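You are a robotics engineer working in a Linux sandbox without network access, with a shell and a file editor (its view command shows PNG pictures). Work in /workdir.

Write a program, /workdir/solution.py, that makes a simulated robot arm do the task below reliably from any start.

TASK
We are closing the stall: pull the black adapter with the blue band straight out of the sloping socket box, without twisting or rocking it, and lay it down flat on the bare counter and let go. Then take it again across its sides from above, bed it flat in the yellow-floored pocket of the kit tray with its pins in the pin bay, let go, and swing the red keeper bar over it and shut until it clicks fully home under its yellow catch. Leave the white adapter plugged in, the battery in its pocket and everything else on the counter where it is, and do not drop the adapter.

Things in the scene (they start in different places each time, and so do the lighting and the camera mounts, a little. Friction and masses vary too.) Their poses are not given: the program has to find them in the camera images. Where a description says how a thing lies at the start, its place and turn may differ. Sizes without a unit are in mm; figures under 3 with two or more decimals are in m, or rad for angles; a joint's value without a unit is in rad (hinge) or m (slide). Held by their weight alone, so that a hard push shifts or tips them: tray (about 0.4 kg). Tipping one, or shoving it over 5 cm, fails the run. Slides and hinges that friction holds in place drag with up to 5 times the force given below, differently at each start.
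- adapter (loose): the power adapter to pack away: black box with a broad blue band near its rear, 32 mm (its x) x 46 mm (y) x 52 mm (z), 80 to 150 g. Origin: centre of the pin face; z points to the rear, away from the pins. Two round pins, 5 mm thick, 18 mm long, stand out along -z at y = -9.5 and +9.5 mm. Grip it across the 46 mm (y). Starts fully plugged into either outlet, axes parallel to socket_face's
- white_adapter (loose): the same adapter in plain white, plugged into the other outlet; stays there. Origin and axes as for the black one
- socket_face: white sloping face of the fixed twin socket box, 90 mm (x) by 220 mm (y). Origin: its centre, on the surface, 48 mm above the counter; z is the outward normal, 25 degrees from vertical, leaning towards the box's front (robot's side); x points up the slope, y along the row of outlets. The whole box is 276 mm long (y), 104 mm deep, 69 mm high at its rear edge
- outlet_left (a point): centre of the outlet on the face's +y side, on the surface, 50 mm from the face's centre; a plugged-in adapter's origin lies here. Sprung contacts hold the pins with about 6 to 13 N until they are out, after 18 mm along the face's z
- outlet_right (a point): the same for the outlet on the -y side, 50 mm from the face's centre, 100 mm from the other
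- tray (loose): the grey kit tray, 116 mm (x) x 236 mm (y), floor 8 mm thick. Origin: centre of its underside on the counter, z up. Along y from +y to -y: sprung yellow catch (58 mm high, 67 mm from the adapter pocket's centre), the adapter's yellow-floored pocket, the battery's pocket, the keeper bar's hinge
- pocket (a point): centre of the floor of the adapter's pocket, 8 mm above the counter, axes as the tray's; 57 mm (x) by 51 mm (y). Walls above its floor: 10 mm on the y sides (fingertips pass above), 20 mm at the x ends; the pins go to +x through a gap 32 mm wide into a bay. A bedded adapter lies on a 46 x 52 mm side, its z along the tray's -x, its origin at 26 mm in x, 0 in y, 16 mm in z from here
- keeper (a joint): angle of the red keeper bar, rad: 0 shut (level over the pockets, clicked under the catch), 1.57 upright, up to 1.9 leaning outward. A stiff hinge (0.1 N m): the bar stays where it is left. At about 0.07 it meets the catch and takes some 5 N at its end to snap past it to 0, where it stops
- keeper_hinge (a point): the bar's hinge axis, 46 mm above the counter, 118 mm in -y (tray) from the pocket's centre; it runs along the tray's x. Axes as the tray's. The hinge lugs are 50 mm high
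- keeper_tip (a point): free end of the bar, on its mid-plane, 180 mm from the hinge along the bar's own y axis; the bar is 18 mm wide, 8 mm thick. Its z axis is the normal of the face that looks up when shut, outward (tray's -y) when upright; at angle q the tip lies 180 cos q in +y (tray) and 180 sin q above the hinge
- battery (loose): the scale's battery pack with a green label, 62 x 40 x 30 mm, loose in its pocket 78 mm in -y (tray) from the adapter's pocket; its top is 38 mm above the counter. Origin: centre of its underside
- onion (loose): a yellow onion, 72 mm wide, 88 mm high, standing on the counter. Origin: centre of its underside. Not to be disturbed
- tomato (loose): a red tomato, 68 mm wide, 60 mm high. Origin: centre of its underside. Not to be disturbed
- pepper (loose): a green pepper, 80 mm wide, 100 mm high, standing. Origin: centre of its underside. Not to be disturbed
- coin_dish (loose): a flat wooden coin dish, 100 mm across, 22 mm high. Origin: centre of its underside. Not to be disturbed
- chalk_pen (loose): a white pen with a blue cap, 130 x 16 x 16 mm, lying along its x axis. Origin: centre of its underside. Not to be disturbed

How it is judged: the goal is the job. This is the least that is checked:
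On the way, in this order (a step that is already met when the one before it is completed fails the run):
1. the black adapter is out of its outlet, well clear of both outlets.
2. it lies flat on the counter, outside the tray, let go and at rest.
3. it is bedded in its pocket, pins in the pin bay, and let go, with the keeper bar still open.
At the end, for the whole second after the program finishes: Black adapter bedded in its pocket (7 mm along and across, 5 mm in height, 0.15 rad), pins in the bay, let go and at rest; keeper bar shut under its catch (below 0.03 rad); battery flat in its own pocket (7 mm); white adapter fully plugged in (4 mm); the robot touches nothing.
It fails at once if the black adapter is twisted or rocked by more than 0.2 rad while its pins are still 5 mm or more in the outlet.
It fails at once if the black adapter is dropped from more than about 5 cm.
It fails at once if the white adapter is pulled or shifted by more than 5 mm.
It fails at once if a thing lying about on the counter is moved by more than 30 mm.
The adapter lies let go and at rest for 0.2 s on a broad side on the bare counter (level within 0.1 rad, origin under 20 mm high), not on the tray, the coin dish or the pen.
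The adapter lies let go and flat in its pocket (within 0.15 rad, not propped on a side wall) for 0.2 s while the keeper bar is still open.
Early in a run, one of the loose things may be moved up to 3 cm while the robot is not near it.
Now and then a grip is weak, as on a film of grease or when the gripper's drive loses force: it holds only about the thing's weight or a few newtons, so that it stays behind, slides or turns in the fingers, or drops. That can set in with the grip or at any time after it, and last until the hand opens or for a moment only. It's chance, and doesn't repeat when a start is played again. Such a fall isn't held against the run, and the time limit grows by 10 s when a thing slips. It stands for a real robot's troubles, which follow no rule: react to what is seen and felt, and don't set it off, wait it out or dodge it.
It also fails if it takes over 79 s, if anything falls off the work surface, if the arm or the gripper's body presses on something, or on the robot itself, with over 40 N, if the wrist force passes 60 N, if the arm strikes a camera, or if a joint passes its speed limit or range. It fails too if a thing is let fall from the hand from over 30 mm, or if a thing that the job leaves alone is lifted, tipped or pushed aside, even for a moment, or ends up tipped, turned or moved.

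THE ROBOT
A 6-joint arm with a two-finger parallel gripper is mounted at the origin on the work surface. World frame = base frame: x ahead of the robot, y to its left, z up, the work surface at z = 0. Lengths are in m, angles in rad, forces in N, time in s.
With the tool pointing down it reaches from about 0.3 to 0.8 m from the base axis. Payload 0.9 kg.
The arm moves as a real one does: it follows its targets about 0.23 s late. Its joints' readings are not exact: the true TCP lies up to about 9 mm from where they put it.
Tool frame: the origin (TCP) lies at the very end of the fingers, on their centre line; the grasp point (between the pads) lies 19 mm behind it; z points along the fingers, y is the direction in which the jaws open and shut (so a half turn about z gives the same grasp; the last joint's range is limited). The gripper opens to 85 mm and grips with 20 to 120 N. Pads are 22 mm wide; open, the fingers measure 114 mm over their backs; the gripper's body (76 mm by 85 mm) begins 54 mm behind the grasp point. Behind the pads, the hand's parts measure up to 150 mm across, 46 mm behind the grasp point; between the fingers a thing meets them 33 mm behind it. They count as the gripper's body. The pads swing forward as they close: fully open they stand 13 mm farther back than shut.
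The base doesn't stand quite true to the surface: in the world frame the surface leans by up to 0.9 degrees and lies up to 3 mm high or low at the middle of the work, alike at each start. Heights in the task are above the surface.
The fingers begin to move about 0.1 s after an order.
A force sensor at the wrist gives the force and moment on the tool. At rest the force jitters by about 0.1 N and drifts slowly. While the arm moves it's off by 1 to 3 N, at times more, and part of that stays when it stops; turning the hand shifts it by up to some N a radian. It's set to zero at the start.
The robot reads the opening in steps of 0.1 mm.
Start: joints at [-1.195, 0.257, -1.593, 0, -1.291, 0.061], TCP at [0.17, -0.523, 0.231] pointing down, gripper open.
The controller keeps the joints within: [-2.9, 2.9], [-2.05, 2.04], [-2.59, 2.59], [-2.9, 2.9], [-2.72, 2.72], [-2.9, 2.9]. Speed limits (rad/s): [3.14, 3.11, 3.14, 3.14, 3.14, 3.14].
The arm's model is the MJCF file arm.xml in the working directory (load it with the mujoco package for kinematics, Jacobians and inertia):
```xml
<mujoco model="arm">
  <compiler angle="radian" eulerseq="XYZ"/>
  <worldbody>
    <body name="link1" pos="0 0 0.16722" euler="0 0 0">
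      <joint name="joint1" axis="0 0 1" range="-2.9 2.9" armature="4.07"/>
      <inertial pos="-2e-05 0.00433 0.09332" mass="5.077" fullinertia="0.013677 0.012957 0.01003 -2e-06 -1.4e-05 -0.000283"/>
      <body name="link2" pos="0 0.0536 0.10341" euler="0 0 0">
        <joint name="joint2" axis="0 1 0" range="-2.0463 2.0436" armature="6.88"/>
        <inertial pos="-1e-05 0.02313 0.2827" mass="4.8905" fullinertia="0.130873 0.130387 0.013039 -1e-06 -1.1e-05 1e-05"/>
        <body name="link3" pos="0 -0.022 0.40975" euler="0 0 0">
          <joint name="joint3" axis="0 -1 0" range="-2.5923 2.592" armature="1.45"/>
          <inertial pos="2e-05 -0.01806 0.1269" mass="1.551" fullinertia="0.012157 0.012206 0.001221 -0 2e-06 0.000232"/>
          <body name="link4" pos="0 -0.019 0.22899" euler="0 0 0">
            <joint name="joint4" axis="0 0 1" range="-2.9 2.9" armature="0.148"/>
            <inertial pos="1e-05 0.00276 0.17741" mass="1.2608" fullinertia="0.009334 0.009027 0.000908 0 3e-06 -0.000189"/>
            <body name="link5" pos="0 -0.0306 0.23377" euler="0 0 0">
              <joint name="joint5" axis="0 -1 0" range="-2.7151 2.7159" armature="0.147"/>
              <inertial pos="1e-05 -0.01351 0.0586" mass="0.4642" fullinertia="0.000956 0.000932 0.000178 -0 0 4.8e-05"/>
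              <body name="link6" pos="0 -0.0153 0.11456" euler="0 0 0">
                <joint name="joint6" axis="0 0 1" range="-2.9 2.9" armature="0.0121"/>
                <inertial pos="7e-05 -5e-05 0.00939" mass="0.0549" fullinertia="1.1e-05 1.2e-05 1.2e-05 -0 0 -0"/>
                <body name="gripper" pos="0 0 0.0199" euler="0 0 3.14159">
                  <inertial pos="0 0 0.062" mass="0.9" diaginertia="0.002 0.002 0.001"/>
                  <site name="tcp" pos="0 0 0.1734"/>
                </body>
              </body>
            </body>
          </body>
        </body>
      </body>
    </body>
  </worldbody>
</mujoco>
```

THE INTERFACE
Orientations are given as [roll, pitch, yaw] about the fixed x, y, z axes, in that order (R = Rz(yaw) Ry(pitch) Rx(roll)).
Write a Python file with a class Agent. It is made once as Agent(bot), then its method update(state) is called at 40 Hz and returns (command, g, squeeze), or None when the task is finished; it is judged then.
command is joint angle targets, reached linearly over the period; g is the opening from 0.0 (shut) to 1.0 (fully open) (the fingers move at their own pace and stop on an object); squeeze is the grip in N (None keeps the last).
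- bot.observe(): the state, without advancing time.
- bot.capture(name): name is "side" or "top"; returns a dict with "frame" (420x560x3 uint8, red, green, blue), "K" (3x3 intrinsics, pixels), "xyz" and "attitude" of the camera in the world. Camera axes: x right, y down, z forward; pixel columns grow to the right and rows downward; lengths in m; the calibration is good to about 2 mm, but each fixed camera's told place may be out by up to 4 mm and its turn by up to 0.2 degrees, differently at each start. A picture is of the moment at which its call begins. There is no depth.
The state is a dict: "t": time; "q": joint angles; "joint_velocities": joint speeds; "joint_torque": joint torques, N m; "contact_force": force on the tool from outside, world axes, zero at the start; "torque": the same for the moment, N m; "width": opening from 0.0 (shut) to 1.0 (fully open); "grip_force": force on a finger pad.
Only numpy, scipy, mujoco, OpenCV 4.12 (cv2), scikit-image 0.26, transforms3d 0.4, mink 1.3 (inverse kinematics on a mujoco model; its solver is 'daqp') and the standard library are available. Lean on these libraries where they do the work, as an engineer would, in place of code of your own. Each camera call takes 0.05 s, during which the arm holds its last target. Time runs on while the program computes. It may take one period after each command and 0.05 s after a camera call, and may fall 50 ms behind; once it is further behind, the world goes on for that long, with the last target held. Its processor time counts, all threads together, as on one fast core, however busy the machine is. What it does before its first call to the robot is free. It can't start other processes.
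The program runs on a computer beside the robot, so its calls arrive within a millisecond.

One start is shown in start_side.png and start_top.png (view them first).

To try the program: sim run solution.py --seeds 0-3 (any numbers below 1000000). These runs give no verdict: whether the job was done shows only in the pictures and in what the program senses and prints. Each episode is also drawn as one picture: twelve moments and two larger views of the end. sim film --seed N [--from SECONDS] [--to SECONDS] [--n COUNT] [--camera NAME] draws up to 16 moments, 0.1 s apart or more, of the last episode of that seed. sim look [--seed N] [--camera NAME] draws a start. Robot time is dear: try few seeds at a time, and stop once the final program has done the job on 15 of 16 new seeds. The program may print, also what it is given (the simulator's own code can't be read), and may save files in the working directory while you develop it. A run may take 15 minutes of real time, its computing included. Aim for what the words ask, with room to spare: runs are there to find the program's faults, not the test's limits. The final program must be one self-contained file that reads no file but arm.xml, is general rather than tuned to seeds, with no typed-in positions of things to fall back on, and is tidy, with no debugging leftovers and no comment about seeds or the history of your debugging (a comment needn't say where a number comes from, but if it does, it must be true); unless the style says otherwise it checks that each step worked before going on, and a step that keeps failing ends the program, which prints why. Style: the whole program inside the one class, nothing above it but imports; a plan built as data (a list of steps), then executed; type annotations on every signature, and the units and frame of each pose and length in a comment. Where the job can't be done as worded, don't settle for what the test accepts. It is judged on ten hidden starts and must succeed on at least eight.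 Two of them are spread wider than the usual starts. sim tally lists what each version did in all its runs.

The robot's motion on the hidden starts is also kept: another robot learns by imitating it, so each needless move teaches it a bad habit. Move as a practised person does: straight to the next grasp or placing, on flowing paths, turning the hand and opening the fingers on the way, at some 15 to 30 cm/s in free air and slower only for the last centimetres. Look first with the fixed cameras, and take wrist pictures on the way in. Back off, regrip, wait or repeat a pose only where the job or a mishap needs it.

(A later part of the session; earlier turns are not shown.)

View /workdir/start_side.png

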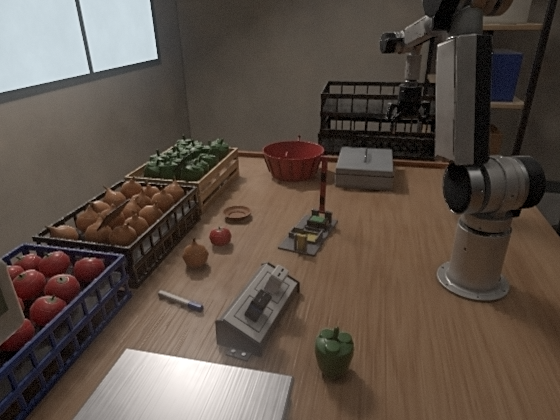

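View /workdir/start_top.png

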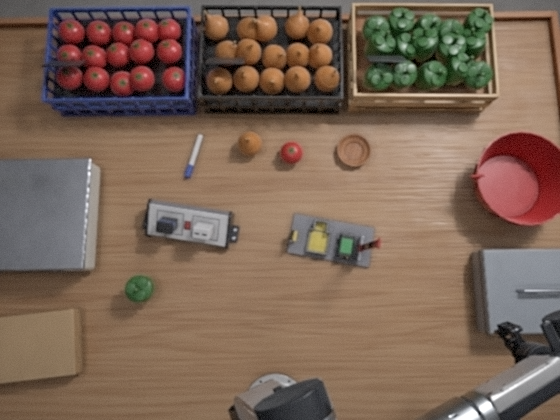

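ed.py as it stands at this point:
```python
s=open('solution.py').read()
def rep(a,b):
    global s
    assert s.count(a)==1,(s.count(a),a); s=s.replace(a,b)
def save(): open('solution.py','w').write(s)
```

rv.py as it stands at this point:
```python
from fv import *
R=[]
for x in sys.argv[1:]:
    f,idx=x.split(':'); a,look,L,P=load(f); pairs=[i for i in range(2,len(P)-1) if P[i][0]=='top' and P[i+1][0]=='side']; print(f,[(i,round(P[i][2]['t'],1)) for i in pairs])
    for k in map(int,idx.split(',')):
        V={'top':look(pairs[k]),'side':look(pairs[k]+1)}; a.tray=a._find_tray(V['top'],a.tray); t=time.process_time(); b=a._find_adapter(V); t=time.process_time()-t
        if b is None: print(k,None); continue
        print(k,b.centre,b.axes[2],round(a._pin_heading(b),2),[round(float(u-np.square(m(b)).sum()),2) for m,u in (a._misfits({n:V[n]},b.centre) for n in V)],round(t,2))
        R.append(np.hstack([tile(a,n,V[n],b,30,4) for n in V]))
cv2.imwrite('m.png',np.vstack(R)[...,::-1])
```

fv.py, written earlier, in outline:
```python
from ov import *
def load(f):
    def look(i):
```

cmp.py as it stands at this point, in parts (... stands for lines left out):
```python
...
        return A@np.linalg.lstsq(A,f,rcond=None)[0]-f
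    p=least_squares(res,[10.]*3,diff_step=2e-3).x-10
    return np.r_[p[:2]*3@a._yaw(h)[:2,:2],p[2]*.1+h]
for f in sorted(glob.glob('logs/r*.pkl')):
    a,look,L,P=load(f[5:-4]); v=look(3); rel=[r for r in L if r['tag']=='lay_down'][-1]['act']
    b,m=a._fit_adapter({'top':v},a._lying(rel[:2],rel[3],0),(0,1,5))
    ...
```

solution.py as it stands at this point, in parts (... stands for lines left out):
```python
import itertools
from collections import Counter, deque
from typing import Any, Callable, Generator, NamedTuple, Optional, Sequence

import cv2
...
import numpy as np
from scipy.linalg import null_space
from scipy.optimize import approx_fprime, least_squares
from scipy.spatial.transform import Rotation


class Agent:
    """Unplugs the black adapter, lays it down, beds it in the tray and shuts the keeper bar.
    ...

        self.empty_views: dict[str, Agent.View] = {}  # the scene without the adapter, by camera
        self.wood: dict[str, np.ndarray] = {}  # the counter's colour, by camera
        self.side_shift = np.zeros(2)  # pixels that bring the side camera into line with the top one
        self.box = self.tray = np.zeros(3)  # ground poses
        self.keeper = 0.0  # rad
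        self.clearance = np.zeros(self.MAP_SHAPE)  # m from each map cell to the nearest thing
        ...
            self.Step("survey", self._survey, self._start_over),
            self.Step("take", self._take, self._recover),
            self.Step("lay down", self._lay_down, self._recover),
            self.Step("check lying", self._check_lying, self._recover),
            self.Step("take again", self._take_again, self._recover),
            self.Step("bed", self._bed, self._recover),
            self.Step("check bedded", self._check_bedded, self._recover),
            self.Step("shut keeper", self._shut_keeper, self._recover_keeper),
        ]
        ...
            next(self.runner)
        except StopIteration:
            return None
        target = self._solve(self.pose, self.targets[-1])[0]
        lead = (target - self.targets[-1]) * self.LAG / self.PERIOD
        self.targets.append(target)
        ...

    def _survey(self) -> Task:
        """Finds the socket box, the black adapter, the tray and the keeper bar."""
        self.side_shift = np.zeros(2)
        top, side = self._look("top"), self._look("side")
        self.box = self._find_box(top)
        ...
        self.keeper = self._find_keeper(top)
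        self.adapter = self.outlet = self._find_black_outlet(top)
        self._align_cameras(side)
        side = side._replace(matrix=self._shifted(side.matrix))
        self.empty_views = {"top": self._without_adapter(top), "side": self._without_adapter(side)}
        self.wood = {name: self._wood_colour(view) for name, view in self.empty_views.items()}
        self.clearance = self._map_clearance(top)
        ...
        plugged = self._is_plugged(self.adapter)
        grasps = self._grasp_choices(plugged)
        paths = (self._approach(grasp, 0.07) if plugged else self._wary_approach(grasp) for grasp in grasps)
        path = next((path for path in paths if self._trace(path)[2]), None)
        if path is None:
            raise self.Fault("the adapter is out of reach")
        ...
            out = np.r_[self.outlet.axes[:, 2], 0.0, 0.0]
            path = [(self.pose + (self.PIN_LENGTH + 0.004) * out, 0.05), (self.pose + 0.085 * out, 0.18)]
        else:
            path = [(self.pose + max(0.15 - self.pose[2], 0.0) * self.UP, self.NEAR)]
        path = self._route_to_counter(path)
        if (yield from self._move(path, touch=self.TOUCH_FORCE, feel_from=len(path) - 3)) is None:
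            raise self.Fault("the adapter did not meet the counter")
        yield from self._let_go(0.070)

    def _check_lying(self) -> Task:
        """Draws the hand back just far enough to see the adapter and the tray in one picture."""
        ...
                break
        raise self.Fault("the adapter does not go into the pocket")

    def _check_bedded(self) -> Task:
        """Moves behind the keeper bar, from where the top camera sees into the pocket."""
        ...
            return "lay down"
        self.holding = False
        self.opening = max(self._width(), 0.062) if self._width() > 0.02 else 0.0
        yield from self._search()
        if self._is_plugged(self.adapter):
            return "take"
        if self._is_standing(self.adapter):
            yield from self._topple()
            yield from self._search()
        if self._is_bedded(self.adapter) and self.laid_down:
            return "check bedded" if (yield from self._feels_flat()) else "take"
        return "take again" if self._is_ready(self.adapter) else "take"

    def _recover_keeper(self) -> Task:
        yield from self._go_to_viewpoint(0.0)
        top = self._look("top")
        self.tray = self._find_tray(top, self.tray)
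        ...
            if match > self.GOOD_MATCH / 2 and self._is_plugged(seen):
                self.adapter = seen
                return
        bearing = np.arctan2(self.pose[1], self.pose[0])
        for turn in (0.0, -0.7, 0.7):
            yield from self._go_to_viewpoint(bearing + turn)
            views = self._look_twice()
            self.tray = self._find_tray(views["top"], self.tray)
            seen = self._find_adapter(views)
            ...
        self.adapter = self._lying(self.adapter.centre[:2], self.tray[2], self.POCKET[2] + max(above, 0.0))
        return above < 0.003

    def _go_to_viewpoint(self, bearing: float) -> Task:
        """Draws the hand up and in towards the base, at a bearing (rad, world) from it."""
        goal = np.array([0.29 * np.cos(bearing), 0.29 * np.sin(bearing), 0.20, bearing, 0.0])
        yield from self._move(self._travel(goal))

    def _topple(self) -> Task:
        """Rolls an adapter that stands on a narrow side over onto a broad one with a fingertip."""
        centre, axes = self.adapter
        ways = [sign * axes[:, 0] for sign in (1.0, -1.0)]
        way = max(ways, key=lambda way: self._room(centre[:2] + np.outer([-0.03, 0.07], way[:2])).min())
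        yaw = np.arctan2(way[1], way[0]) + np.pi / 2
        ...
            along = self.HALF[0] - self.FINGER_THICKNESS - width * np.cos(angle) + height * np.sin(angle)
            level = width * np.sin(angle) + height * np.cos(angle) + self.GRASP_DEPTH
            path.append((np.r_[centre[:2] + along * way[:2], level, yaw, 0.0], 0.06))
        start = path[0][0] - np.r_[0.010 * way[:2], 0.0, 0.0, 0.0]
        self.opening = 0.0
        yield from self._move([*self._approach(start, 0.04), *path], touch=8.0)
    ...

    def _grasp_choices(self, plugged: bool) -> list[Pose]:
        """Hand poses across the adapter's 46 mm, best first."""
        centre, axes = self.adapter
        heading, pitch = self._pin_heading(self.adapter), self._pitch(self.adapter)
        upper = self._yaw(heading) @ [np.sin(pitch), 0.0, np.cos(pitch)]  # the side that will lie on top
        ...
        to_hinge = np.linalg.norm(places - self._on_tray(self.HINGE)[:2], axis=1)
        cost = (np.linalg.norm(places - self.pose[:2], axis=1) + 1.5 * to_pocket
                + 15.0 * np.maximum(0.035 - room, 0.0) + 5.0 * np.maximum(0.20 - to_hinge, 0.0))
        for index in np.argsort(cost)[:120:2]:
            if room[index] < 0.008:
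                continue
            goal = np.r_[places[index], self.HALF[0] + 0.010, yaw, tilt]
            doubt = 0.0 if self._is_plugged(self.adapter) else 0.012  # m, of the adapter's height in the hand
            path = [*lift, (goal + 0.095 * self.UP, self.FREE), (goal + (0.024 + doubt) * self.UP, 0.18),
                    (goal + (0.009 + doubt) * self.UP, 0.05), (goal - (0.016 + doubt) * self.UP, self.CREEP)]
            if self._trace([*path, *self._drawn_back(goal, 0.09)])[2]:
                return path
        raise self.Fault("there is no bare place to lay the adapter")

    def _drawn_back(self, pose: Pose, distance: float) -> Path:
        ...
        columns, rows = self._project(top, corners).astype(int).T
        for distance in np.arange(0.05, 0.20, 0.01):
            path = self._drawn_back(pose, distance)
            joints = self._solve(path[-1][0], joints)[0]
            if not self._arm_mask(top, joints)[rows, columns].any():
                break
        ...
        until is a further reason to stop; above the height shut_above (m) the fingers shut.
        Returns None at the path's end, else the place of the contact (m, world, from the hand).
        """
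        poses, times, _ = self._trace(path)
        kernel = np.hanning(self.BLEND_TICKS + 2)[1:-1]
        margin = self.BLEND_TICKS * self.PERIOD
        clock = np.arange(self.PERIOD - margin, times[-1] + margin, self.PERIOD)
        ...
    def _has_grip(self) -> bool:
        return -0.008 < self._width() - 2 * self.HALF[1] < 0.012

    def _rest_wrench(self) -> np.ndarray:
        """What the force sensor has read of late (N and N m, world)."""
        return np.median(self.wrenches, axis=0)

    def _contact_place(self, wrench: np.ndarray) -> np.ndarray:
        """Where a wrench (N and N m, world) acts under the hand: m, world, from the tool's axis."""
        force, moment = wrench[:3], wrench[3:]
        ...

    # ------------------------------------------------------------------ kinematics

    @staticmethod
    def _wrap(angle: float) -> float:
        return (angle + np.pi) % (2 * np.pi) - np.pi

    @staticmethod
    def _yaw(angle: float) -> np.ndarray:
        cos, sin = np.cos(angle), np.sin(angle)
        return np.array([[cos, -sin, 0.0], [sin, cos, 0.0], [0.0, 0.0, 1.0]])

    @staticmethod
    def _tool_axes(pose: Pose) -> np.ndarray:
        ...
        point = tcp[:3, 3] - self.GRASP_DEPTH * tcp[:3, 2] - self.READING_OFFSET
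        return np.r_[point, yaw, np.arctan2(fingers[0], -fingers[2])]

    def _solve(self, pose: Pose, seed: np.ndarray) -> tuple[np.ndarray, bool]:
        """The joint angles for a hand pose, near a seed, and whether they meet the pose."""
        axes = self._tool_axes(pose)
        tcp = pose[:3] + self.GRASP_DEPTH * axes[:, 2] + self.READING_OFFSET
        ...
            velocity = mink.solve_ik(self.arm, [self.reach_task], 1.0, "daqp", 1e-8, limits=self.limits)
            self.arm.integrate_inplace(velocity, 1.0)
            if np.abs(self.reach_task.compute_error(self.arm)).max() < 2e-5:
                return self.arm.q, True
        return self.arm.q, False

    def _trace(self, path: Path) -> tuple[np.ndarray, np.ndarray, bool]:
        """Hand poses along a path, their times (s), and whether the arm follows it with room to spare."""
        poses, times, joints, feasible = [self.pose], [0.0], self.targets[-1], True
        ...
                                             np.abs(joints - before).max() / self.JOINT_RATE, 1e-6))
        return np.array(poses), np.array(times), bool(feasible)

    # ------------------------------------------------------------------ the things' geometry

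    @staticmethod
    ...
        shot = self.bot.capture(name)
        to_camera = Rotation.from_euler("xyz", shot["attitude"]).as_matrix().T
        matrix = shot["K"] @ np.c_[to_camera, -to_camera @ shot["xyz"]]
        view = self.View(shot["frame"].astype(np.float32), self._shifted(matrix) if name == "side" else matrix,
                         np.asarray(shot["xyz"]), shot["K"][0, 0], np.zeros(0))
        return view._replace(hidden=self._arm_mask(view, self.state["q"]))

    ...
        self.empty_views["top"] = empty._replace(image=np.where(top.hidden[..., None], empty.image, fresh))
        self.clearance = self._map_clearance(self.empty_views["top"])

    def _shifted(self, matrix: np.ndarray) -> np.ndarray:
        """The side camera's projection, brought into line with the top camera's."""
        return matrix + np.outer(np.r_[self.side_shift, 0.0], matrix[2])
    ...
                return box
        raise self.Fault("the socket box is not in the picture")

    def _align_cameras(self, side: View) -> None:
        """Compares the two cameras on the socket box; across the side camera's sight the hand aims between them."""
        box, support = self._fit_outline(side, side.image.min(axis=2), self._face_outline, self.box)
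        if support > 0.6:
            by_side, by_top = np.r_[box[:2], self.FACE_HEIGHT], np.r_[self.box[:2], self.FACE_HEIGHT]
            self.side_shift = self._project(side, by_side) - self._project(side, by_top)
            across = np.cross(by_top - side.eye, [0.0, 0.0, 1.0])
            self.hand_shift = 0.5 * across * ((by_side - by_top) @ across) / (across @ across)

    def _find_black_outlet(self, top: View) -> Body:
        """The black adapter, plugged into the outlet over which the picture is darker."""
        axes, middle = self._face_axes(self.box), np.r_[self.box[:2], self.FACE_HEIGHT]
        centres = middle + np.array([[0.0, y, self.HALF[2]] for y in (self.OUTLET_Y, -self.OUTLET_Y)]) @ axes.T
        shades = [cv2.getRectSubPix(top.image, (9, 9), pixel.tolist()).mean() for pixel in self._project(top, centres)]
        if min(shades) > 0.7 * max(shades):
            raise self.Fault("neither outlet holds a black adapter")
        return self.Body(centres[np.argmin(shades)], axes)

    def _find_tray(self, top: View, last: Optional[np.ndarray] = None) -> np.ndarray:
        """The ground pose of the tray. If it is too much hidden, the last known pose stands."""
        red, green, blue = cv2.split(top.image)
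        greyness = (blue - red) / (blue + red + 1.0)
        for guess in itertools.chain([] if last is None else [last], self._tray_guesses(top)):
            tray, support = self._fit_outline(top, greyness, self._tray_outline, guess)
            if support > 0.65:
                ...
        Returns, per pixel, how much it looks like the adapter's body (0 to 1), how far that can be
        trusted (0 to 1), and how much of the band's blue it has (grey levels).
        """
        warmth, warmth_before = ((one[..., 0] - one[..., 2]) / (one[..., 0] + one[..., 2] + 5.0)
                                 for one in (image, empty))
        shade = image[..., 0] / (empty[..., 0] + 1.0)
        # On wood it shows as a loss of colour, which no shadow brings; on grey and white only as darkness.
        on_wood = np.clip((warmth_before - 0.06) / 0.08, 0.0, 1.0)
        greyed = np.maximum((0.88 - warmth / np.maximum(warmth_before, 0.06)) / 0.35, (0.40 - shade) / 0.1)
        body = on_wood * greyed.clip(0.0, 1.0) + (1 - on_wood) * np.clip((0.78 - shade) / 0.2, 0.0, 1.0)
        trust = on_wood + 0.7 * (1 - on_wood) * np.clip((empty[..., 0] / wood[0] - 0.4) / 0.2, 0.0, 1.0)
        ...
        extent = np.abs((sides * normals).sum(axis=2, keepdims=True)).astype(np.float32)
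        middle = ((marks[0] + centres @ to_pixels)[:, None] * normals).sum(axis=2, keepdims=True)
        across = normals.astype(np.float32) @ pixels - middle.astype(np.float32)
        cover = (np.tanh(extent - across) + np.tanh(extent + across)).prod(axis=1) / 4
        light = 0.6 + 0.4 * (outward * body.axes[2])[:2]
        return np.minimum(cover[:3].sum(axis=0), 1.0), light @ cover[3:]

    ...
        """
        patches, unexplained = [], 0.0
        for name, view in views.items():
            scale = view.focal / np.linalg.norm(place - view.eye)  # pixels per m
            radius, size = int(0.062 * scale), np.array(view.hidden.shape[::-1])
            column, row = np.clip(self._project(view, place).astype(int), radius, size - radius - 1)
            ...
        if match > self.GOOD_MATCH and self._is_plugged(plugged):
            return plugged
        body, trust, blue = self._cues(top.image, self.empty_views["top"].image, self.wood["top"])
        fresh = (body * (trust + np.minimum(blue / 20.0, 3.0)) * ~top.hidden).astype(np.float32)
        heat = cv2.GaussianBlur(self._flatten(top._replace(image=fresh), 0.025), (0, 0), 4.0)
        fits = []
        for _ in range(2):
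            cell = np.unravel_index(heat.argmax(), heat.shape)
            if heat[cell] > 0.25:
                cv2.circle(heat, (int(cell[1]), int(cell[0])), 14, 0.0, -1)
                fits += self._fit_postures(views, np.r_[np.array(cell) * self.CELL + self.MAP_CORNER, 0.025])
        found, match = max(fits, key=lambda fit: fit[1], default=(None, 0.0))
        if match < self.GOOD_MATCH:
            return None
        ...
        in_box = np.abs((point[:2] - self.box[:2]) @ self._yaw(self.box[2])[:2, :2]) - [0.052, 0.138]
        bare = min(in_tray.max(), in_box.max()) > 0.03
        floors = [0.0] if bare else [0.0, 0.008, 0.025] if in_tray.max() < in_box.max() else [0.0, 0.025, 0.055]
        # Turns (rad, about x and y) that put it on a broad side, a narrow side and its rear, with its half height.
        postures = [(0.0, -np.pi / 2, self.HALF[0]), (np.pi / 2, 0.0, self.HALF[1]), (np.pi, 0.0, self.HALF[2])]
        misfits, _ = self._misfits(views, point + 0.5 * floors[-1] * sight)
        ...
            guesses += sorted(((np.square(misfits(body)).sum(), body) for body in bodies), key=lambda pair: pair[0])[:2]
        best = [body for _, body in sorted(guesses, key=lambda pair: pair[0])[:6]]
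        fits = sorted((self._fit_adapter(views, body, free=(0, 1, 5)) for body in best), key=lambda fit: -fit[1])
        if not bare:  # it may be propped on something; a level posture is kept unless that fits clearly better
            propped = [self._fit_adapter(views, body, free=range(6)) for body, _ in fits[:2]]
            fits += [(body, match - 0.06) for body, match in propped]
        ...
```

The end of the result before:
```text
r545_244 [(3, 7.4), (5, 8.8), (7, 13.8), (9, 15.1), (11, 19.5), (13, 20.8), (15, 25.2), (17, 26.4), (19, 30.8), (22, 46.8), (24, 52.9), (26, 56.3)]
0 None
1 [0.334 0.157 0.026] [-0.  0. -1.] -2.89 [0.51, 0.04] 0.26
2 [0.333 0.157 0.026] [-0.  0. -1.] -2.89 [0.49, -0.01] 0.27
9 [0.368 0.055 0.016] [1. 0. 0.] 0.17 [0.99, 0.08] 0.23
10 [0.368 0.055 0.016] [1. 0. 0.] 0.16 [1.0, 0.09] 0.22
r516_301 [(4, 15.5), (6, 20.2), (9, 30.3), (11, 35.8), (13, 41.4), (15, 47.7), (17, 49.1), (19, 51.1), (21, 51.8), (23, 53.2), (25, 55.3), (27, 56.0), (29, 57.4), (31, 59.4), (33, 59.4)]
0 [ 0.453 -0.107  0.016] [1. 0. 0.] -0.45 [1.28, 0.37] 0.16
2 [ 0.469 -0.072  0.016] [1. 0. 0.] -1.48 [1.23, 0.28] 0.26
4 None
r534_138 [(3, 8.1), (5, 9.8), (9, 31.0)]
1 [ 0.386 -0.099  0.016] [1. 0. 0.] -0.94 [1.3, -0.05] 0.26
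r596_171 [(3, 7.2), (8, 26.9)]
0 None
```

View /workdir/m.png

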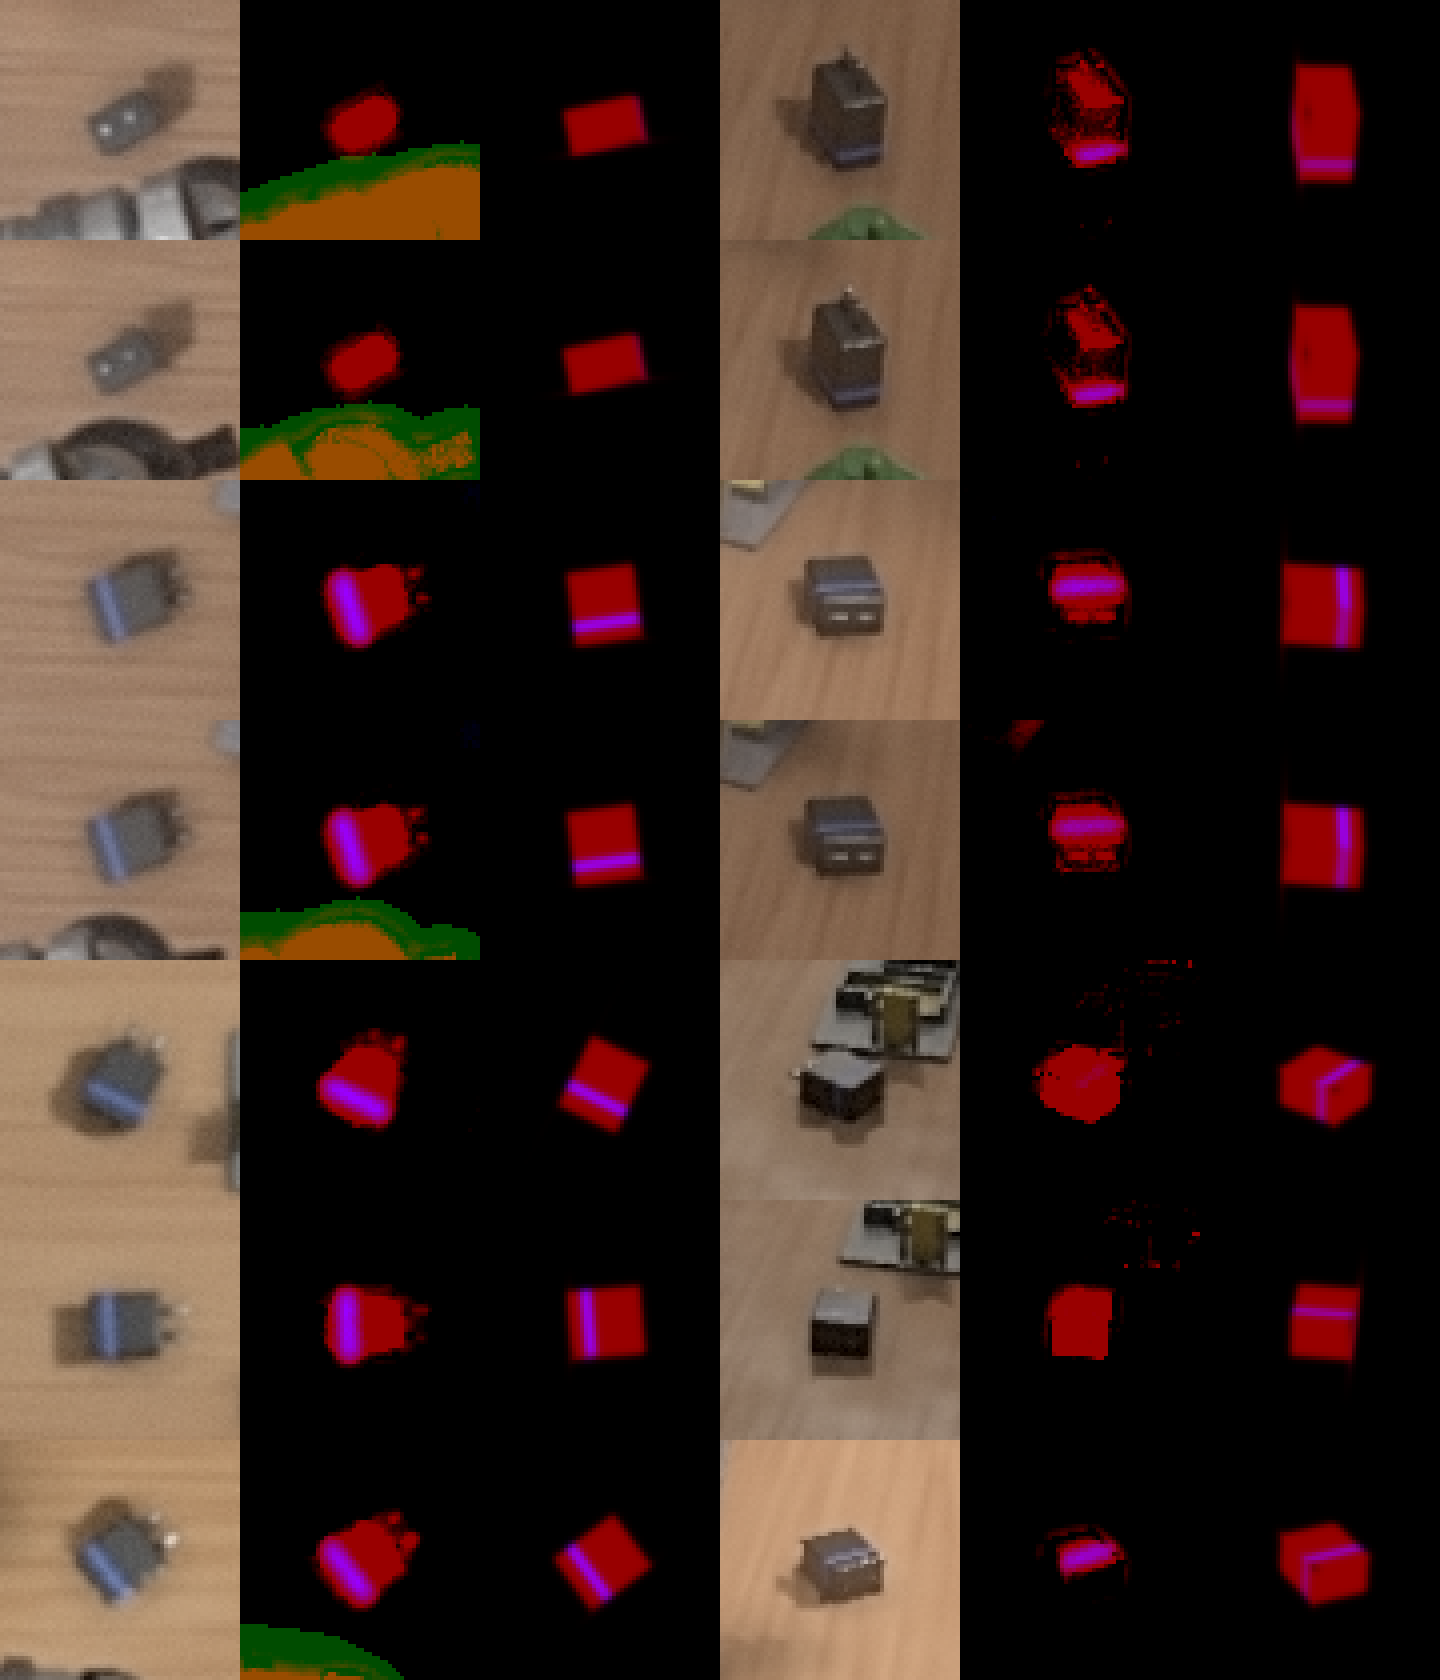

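```bash
cd /workdir; cat >> ed.py <<'E'
def between(a,b,new):
    i=s.index(a); j=s.index(b,i); rep(s[i:j],new)
E
python - <<'E'
from ed import *
between('''    def _align_cameras(''','''    def _find_black_outlet''','''    def _align_cameras(self, side: View) -> None:
        """Notes how far the side camera sees the tray and the socket box from where the top one has them."""
        things = [(self.tray, self._greyness(side.image), self._tray_outline),
                  (self.box, side.image.min(axis=2), self._face_outline)]
        for index, (pose, feature, outline) in enumerate(things):
            fit, support = self._fit_outline(side, feature, outline, pose)
            by_side, by_top = (outline(one).mean(axis=0) for one in (fit if support > 0.5 else pose, pose))
            self.side_shifts[index] = self._project(side, by_side) - self._project(side, by_top)
        # At the box, across the side camera's sight, the hand aims half way between the two.
        across = np.cross(by_top - side.eye, [0.0, 0.0, 1.0])
        self.hand_shift = 0.5 * across * ((by_side - by_top) @ across) / (across @ across)

''')
between('''    def _shifted(''','''    @staticmethod
    def _project''','''    def _aligned(self, side: View, place: np.ndarray) -> View:
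        """A side view brought into line with the top camera around a place (m, world)."""
        near_tray, near_box = (1.0 / (np.sum((place[:2] - pose[:2]) ** 2) + 1e-4) for pose in (self.tray, self.box))
        shift = np.average(self.side_shifts, axis=0, weights=[near_tray, near_box])
        return side._replace(matrix=side.matrix + np.outer(np.r_[shift, 0.0], side.matrix[2]))

''')
rep('''self._shifted(matrix) if name == "side" else matrix,
                         np.asarray''','''matrix, np.asarray''')
rep("        self.side_shift = np.zeros(2)  # pixels that bring the side camera into line with the top one\n","        self.side_shifts = np.zeros((2, 2))  # pixels, at the tray and at the box: side camera minus top camera\n")
rep("        self.side_shift = np.zeros(2)\n","")
rep("        side = side._replace(matrix=self._shifted(side.matrix))\n","        side = self._aligned(side, self.outlet.centre)\n")
rep('''        red, green, blue = cv2.split(top.image)
        greyness = (blue - red) / (blue + red + 1.0)
''','''        greyness = self._greyness(top.image)
''')
rep('''    def _find_tray(''','''    @staticmethod
    def _greyness(image: np.ndarray) -> np.ndarray:
        """About 0 on anything grey, about -0.25 on wood, in light or shade."""
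        return (image[..., 2] - image[..., 0]) / (image[..., 2] + image[..., 0] + 5.0)

    def _find_tray(''')
rep('''        warmth, warmth_before = ((one[..., 0] - one[..., 2]) / (one[..., 0] + one[..., 2] + 5.0)
                                 for one in (image, empty))
''','''        warmth, warmth_before = -self._greyness(image), -self._greyness(empty)
''')
rep("(0.40 - shade) / 0.1)","(0.52 - shade) / 0.1)")
rep('''            scale = view.focal / np.linalg.norm(place''','''            view = view if name == "top" else self._aligned(view, place)
            scale = view.focal / np.linalg.norm(place''')
rep("        cover = (np.tanh(extent - across) + np.tanh(extent + across)).prod(axis=1) / 4\n",
"""        sharpness = np.float32([1.0, 1.0, 1.0, 0.7, 0.7])[:, None, None]  # per pixel: colour blurs more than shade
        cover = (np.tanh(sharpness * (extent - across)) + np.tanh(sharpness * (extent + across))).prod(axis=1) / 4
""")
rep("fresh = (body * (trust + np.minimum(blue / 20.0, 3.0)) * ~top.hidden).astype(np.float32)","fresh = (body * trust * ~top.hidden).astype(np.float32)")
rep('''        heat = cv2.GaussianBlur(self._flatten(top._replace(image=fresh), 0.025), (0, 0), 4.0)
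        fits = []
        for _ in range(2):
            cell = np.unravel_index(heat.argmax(), heat.shape)
            if heat[cell] > 0.25:
                cv2.circle(heat, (int(cell[1]), int(cell[0])), 14, 0.0, -1)
                fits += self._fit_postures(views, np.r_[np.array(cell) * self.CELL + self.MAP_CORNER, 0.025])
''','''        heat, band = (cv2.GaussianBlur(self._flatten(top._replace(image=cue), 0.025), (0, 0), 4.0)
                      for cue in (fresh, (fresh * blue).astype(np.float32)))
        peaks = peak_local_max(heat, min_distance=5, threshold_abs=0.25)
        fits = []
        for cell in sorted(peaks, key=lambda cell: -heat[tuple(cell)] - 0.1 * band[tuple(cell)])[:2]:
            fits += self._fit_postures(views, np.r_[cell * self.CELL + self.MAP_CORNER, 0.025])
''')
rep("import Rotation\n","import Rotation\nfrom skimage.feature import peak_local_max\n")
between("        # Turns (rad, about x and y)","        if not bare:",'''        views = {"top": views["top"]} if bare else views  # on the bare counter its height is known
        # Turns (rad, about x and y) that put it on a broad side, a narrow side and its rear, with its half height.
        postures = [(0.0, -np.pi / 2, self.HALF[0]), (np.pi / 2, 0.0, self.HALF[1]), (np.pi, 0.0, self.HALF[2])]
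        misfits, _ = self._misfits(views, point + 0.5 * floors[-1] * sight)
        guesses = []
        for floor, (roll, pitch, half), quarter in itertools.product(floors, postures, range(4)):
            turns = Rotation.from_euler("xyz", [(roll, pitch, (4 * quarter + step) * np.pi / 8) for step in range(4)])
            bodies = [self.Body(point + (floor + half - point[2]) * sight, axes) for axes in turns.as_matrix()]
            guesses.append(min(((np.square(misfits(body)).sum(), body) for body in bodies), key=lambda pair: pair[0]))
        best = [body for _, body in sorted(guesses, key=lambda pair: pair[0])[:12]]
        fits = sorted((self._fit_adapter(views, body, free=(0, 1, 5)) for body in best), key=lambda fit: -fit[1])
''')
# viewpoints
between("        bearing = np.arctan2(self.pose[1], self.pose[0])\n        for turn","            views = self._look_twice()",'''        for viewpoint in self._viewpoints(self.pose[:2])[:3]:
            yield from self._move(self._travel(viewpoint))
''')
between("    def _go_to_viewpoint(","    def _topple",'''    def _viewpoints(self, place: np.ndarray) -> list[Pose]:
        """Hand poses drawn in towards the base, first those that best uncover a place (m, world x and y)."""
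        top, own_bearing = self.empty_views["top"], np.arctan2(place[1], place[0])
        around = np.mgrid[-0.12:0.121:0.03, -0.09:0.091:0.03, 0:1].reshape(3, -1).T + np.r_[place, 0.02]
        columns, rows = np.clip(self._project(top, around), 0, np.array(top.hidden.shape[::-1]) - 1).astype(int).T
        rated = []
        for turn in (0.0, -0.45, 0.45, -0.9, 0.9):
            bearing = np.clip(own_bearing + turn, -1.1, 0.9)
            pose = np.array([0.28 * np.cos(bearing), 0.28 * np.sin(bearing), 0.20, bearing, 0.0])
            *_, (_, joints, _) = self._trace([(pose, self.FREE)])
            rated.append((self._arm_mask(top, joints)[rows, columns].mean() + 0.1 * abs(turn), pose))
        return [pose for _, pose in sorted(rated, key=lambda pair: pair[0])]

''')
rep("yield from self._go_to_viewpoint(0.0)","yield from self._move(self._travel(self._viewpoints(self.tray[:2])[0]))")
between("    def _trace(","    # ------------------------------------------------------------------ the things' geometry",'''    def _trace(self, path: Path) -> Iterator[tuple[Pose, np.ndarray, float]]:
        """Short steps along a path: the hand pose, the joint angles and the time (s) that the step takes."""
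        pose, joints = self.pose, self.targets[-1]
        for goal, speed in path:
            distance, turn = np.linalg.norm((goal - pose)[:3]), np.abs((goal - pose)[3:]).max()
            count = int(max(distance / 0.04, turn / 0.15)) + 1
            duration = max(distance / speed, turn / self.TURN_RATE, 1e-6) / count
            for pose in np.linspace(pose, goal, count + 1)[1:]:
                before, joints = joints, self._solve(pose, joints)
                yield pose, joints, max(duration, np.abs(joints - before).max() / self.JOINT_RATE)

    def _can_follow(self, path: Path) -> bool:
        """Whether the arm meets every pose of a path, clear of its limits and with elbow and wrist bent."""
        return all(np.abs(self._hand_pose(joints) - pose).max() < 0.001 and joints[2] < -0.4 and joints[4] < -0.2
                   and (np.abs(joints) < self.joint_range - 0.04).all() for pose, joints, _ in self._trace(path))

''')
rep("Generator, Named","Generator, Iterator, Named")
rep("if self._trace(path)[2]), None)","if self._can_follow(path)), None)")
rep("if self._trace([*path, *self._drawn_back(goal, 0.09)])[2]:\n                return path\n","if self._can_follow([*path, *self._drawn_back(goal, 0.09)]):\n                return path\n            cost[np.linalg.norm(places - goal[:2], axis=1) < 0.025] = np.inf\n")
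rep('''        for index in np.argsort(cost)[:120:2]:
            if room[index] < 0.008:
                continue
            goal = np.r_[places[index], self''','''        cost[room < 0.008] = np.inf
        while np.isfinite(cost.min()):
            goal = np.r_[places[cost.argmin()], self''')
rep("        poses, times, _ = self._trace(path)\n","""        poses, _, durations = zip((self.pose, None, 0.0), *self._trace(path))
        poses, times = np.array(poses), np.cumsum(durations)
""")
rep('''-> tuple[np.ndarray, bool]:
        """The joint angles for a hand pose, near a seed, and whether they meet the pose."""''','''-> np.ndarray:
        """The joint angles for a hand pose, near a seed."""''')
rep('''                return self.arm.q, True
        return self.arm.q, False''','''                break
        return self.arm.q''')
rep("self._solve(self.pose, self.targets[-1])[0]","self._solve(self.pose, self.targets[-1])")
rep("self._solve(path[-1][0], joints)[0]","self._solve(path[-1][0], joints)")
rep("max(0.15 - self.pose[2], 0.0) * self.UP, self.NEAR)]","max(0.125 - self.pose[2], 0.07) * self.UP, 0.18)]")
rep('''            yield from self._search()
        if self._is_bedded''','''            yield from self._search()
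            if self._is_standing(self.adapter):
                raise self.Fault("the adapter still stands on a narrow side")
        if self._is_bedded''')
rep("np.r_[0.010 * way[:2], 0.0, 0.0, 0.0]","np.r_[0.016 * way[:2], 0.0, 0.0, 0.0]")
rep("        centre, axes = self.adapter\n        ways","        centre, axes = self.adapter.centre + self.hand_shift, self.adapter.axes\n        ways")
save()
E
python rv.py r545_244:0,1,9 r516_301:0,2,4 r534_138:1 r596_171:0; cat > mt.py <<'E'
from fv import *
import glob
for f in sorted(glob.glob('logs/r*.pkl')):
    a,look,L,P=load(f[5:-4]); o=[]
    for i,p in enumerate(P[:-2]):
        if p[3]=='check_bedded':
            v=look(i); a.tray=a._find_tray(v,a.tray); b,m=a._fit_adapter({'top':v},a._seat(),(0,1,5)); o.append(('bed',((b.centre-a._seat().centre)@a._yaw(a.tray[2])*1000).round(1)[:2].tolist(),round(m,2)))
        if p[3]=='check_lying':
            v=look(i); rel=[r for r in L if r['tag']=='lay_down' and r['t']<p[2]['t']][-1]['act']; b,m=a._fit_adapter({'top':v},a._lying(rel[:2],rel[3],0),(0,1,5)); o.append(('ly',((b.centre-a._pinpoint(v,b).centre)*1000).round(1)[:2].tolist(),round(m,2)))
        if p[3]=='recover' and p[0]=='top' and P[i+1][0]=='side' and p[2]['t']<8.2: o.append(('inplace',round(a._fit_adapter({'top':look(i),'side':look(i+1)},a.outlet,(2,),True)[1],2)))
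    V={'top':look(0),'side':look(1)}
    print(f,'plugged',[round(a._fit_adapter({n:V[n]},a.outlet,(2,),True)[1],2) for n in V],'empty seat',round(a._fit_adapter({'top':look(3)},a._seat(),(0,1,5))[1],2),o)
E
python mt.py
```

View /workdir/m.png

```text
r545_244 [(3, 7.4), (5, 8.8), (7, 13.8), (9, 15.1), (11, 19.5), (13, 20.8), (15, 25.2), (17, 26.4), (19, 30.8), (22, 46.8), (24, 52.9), (26, 56.3)]
0 None
1 [0.334 0.158 0.026] [-0.  0. -1.] -2.6 [0.52, 0.36] 0.15
9 [0.371 0.052 0.016] [ 1. -0.  0.] -1.22 [1.4, 0.2] 0.24
r516_301 [(4, 15.5), (6, 20.2), (9, 30.3), (11, 35.8), (13, 41.4), (15, 47.7), (17, 49.1), (19, 51.1), (21, 51.8), (23, 53.2), (25, 55.3), (27, 56.0), (29, 57.4), (31, 59.4), (33, 59.4)]
0 [ 0.453 -0.107  0.016] [1. 0. 0.] -0.46 [1.34, 0.43] 0.17
2 [ 0.468 -0.072  0.016] [ 1. -0.  0.] -1.49 [1.29, 0.3] 0.25
4 None
r534_138 [(3, 8.1), (5, 9.8), (9, 31.0)]
1 [ 0.386 -0.099  0.016] [1. 0. 0.] -0.94 [1.33, 0.16] 0.26
r596_171 [(3, 7.2), (8, 26.9)]
0 None
logs/r447_291.pkl plugged [-0.02, 0.19] empty seat -0.69 [('ly', [0.1, -0.3], 1.19), ('bed', [-0.4, 1.6], 1.53)]
logs/r449_305.pkl plugged [0.46, 0.2] empty seat -1.0 [('ly', [-0.0, -0.7], 1.34), ('bed', [-0.8, 1.0], 1.55)]
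logs/r465_214.pkl plugged [0.38, 0.17] empty seat -0.84 [('ly', [-0.6, -0.8], 1.38), ('ly', [-0.5, -0.7], 1.44), ('bed', [0.4, -6.3], 1.51)]
logs/r469_296.pkl plugged [0.51, 0.19] empty seat -0.95 [('ly', [0.2, -0.4], 1.34), ('ly', [0.2, -0.3], 1.35), ('bed', [-2.3, 2.5], 1.39)]
logs/r502_234.pkl plugged [0.47, 0.16] empty seat -0.98 [('ly', [-0.4, 1.2], 1.43), ('bed', [-0.4, 2.3], 1.42)]
logs/r502_324.pkl plugged [0.5, 0.22] empty seat -0.98 [('ly', [-0.4, -0.6], 1.4), ('bed', [-0.9, 0.0], 1.5)]
logs/r516_301.pkl plugged [0.48, 0.16] empty seat -0.89 [('ly', [-0.1, 0.9], 1.33), ('ly', [-3.4, 0.1], 0.92)]
logs/r528_166.pkl plugged [0.4, 0.19] empty seat -1.05 [('ly', [0.2, -1.0], 1.31), ('bed', [2.2, 0.5], 1.56)]
logs/r534_138.pkl plugged [0.43, 0.15] empty seat -1.0 [('inplace', -0.59), ('ly', [0.1, 1.4], 1.32), ('bed', [1.0, 2.3], 1.48)]
logs/r545_244.pkl plugged [0.23, 0.15] empty seat -0.94 [('inplace', -0.55), ('ly', [1.0, -1.6], 0.97)]
logs/r565_173.pkl plugged [0.34, 0.18] empty seat -0.97 [('ly', [-0.9, -0.3], 1.41), ('bed', [-0.2, 2.4], 1.58)]
logs/r596_171.pkl plugged [0.31, 0.19] empty seat -0.97 [('inplace', 0.19), ('ly', [-0.2, -1.5], 1.36), ('bed', [-0.9, -0.8], 1.51)]
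logs/r630_135.pkl plugged [0.41, 0.19] empty seat -0.95 [('ly', [0.6, -0.4], 1.31), ('bed', [1.8, 1.8], 1.49)]
```

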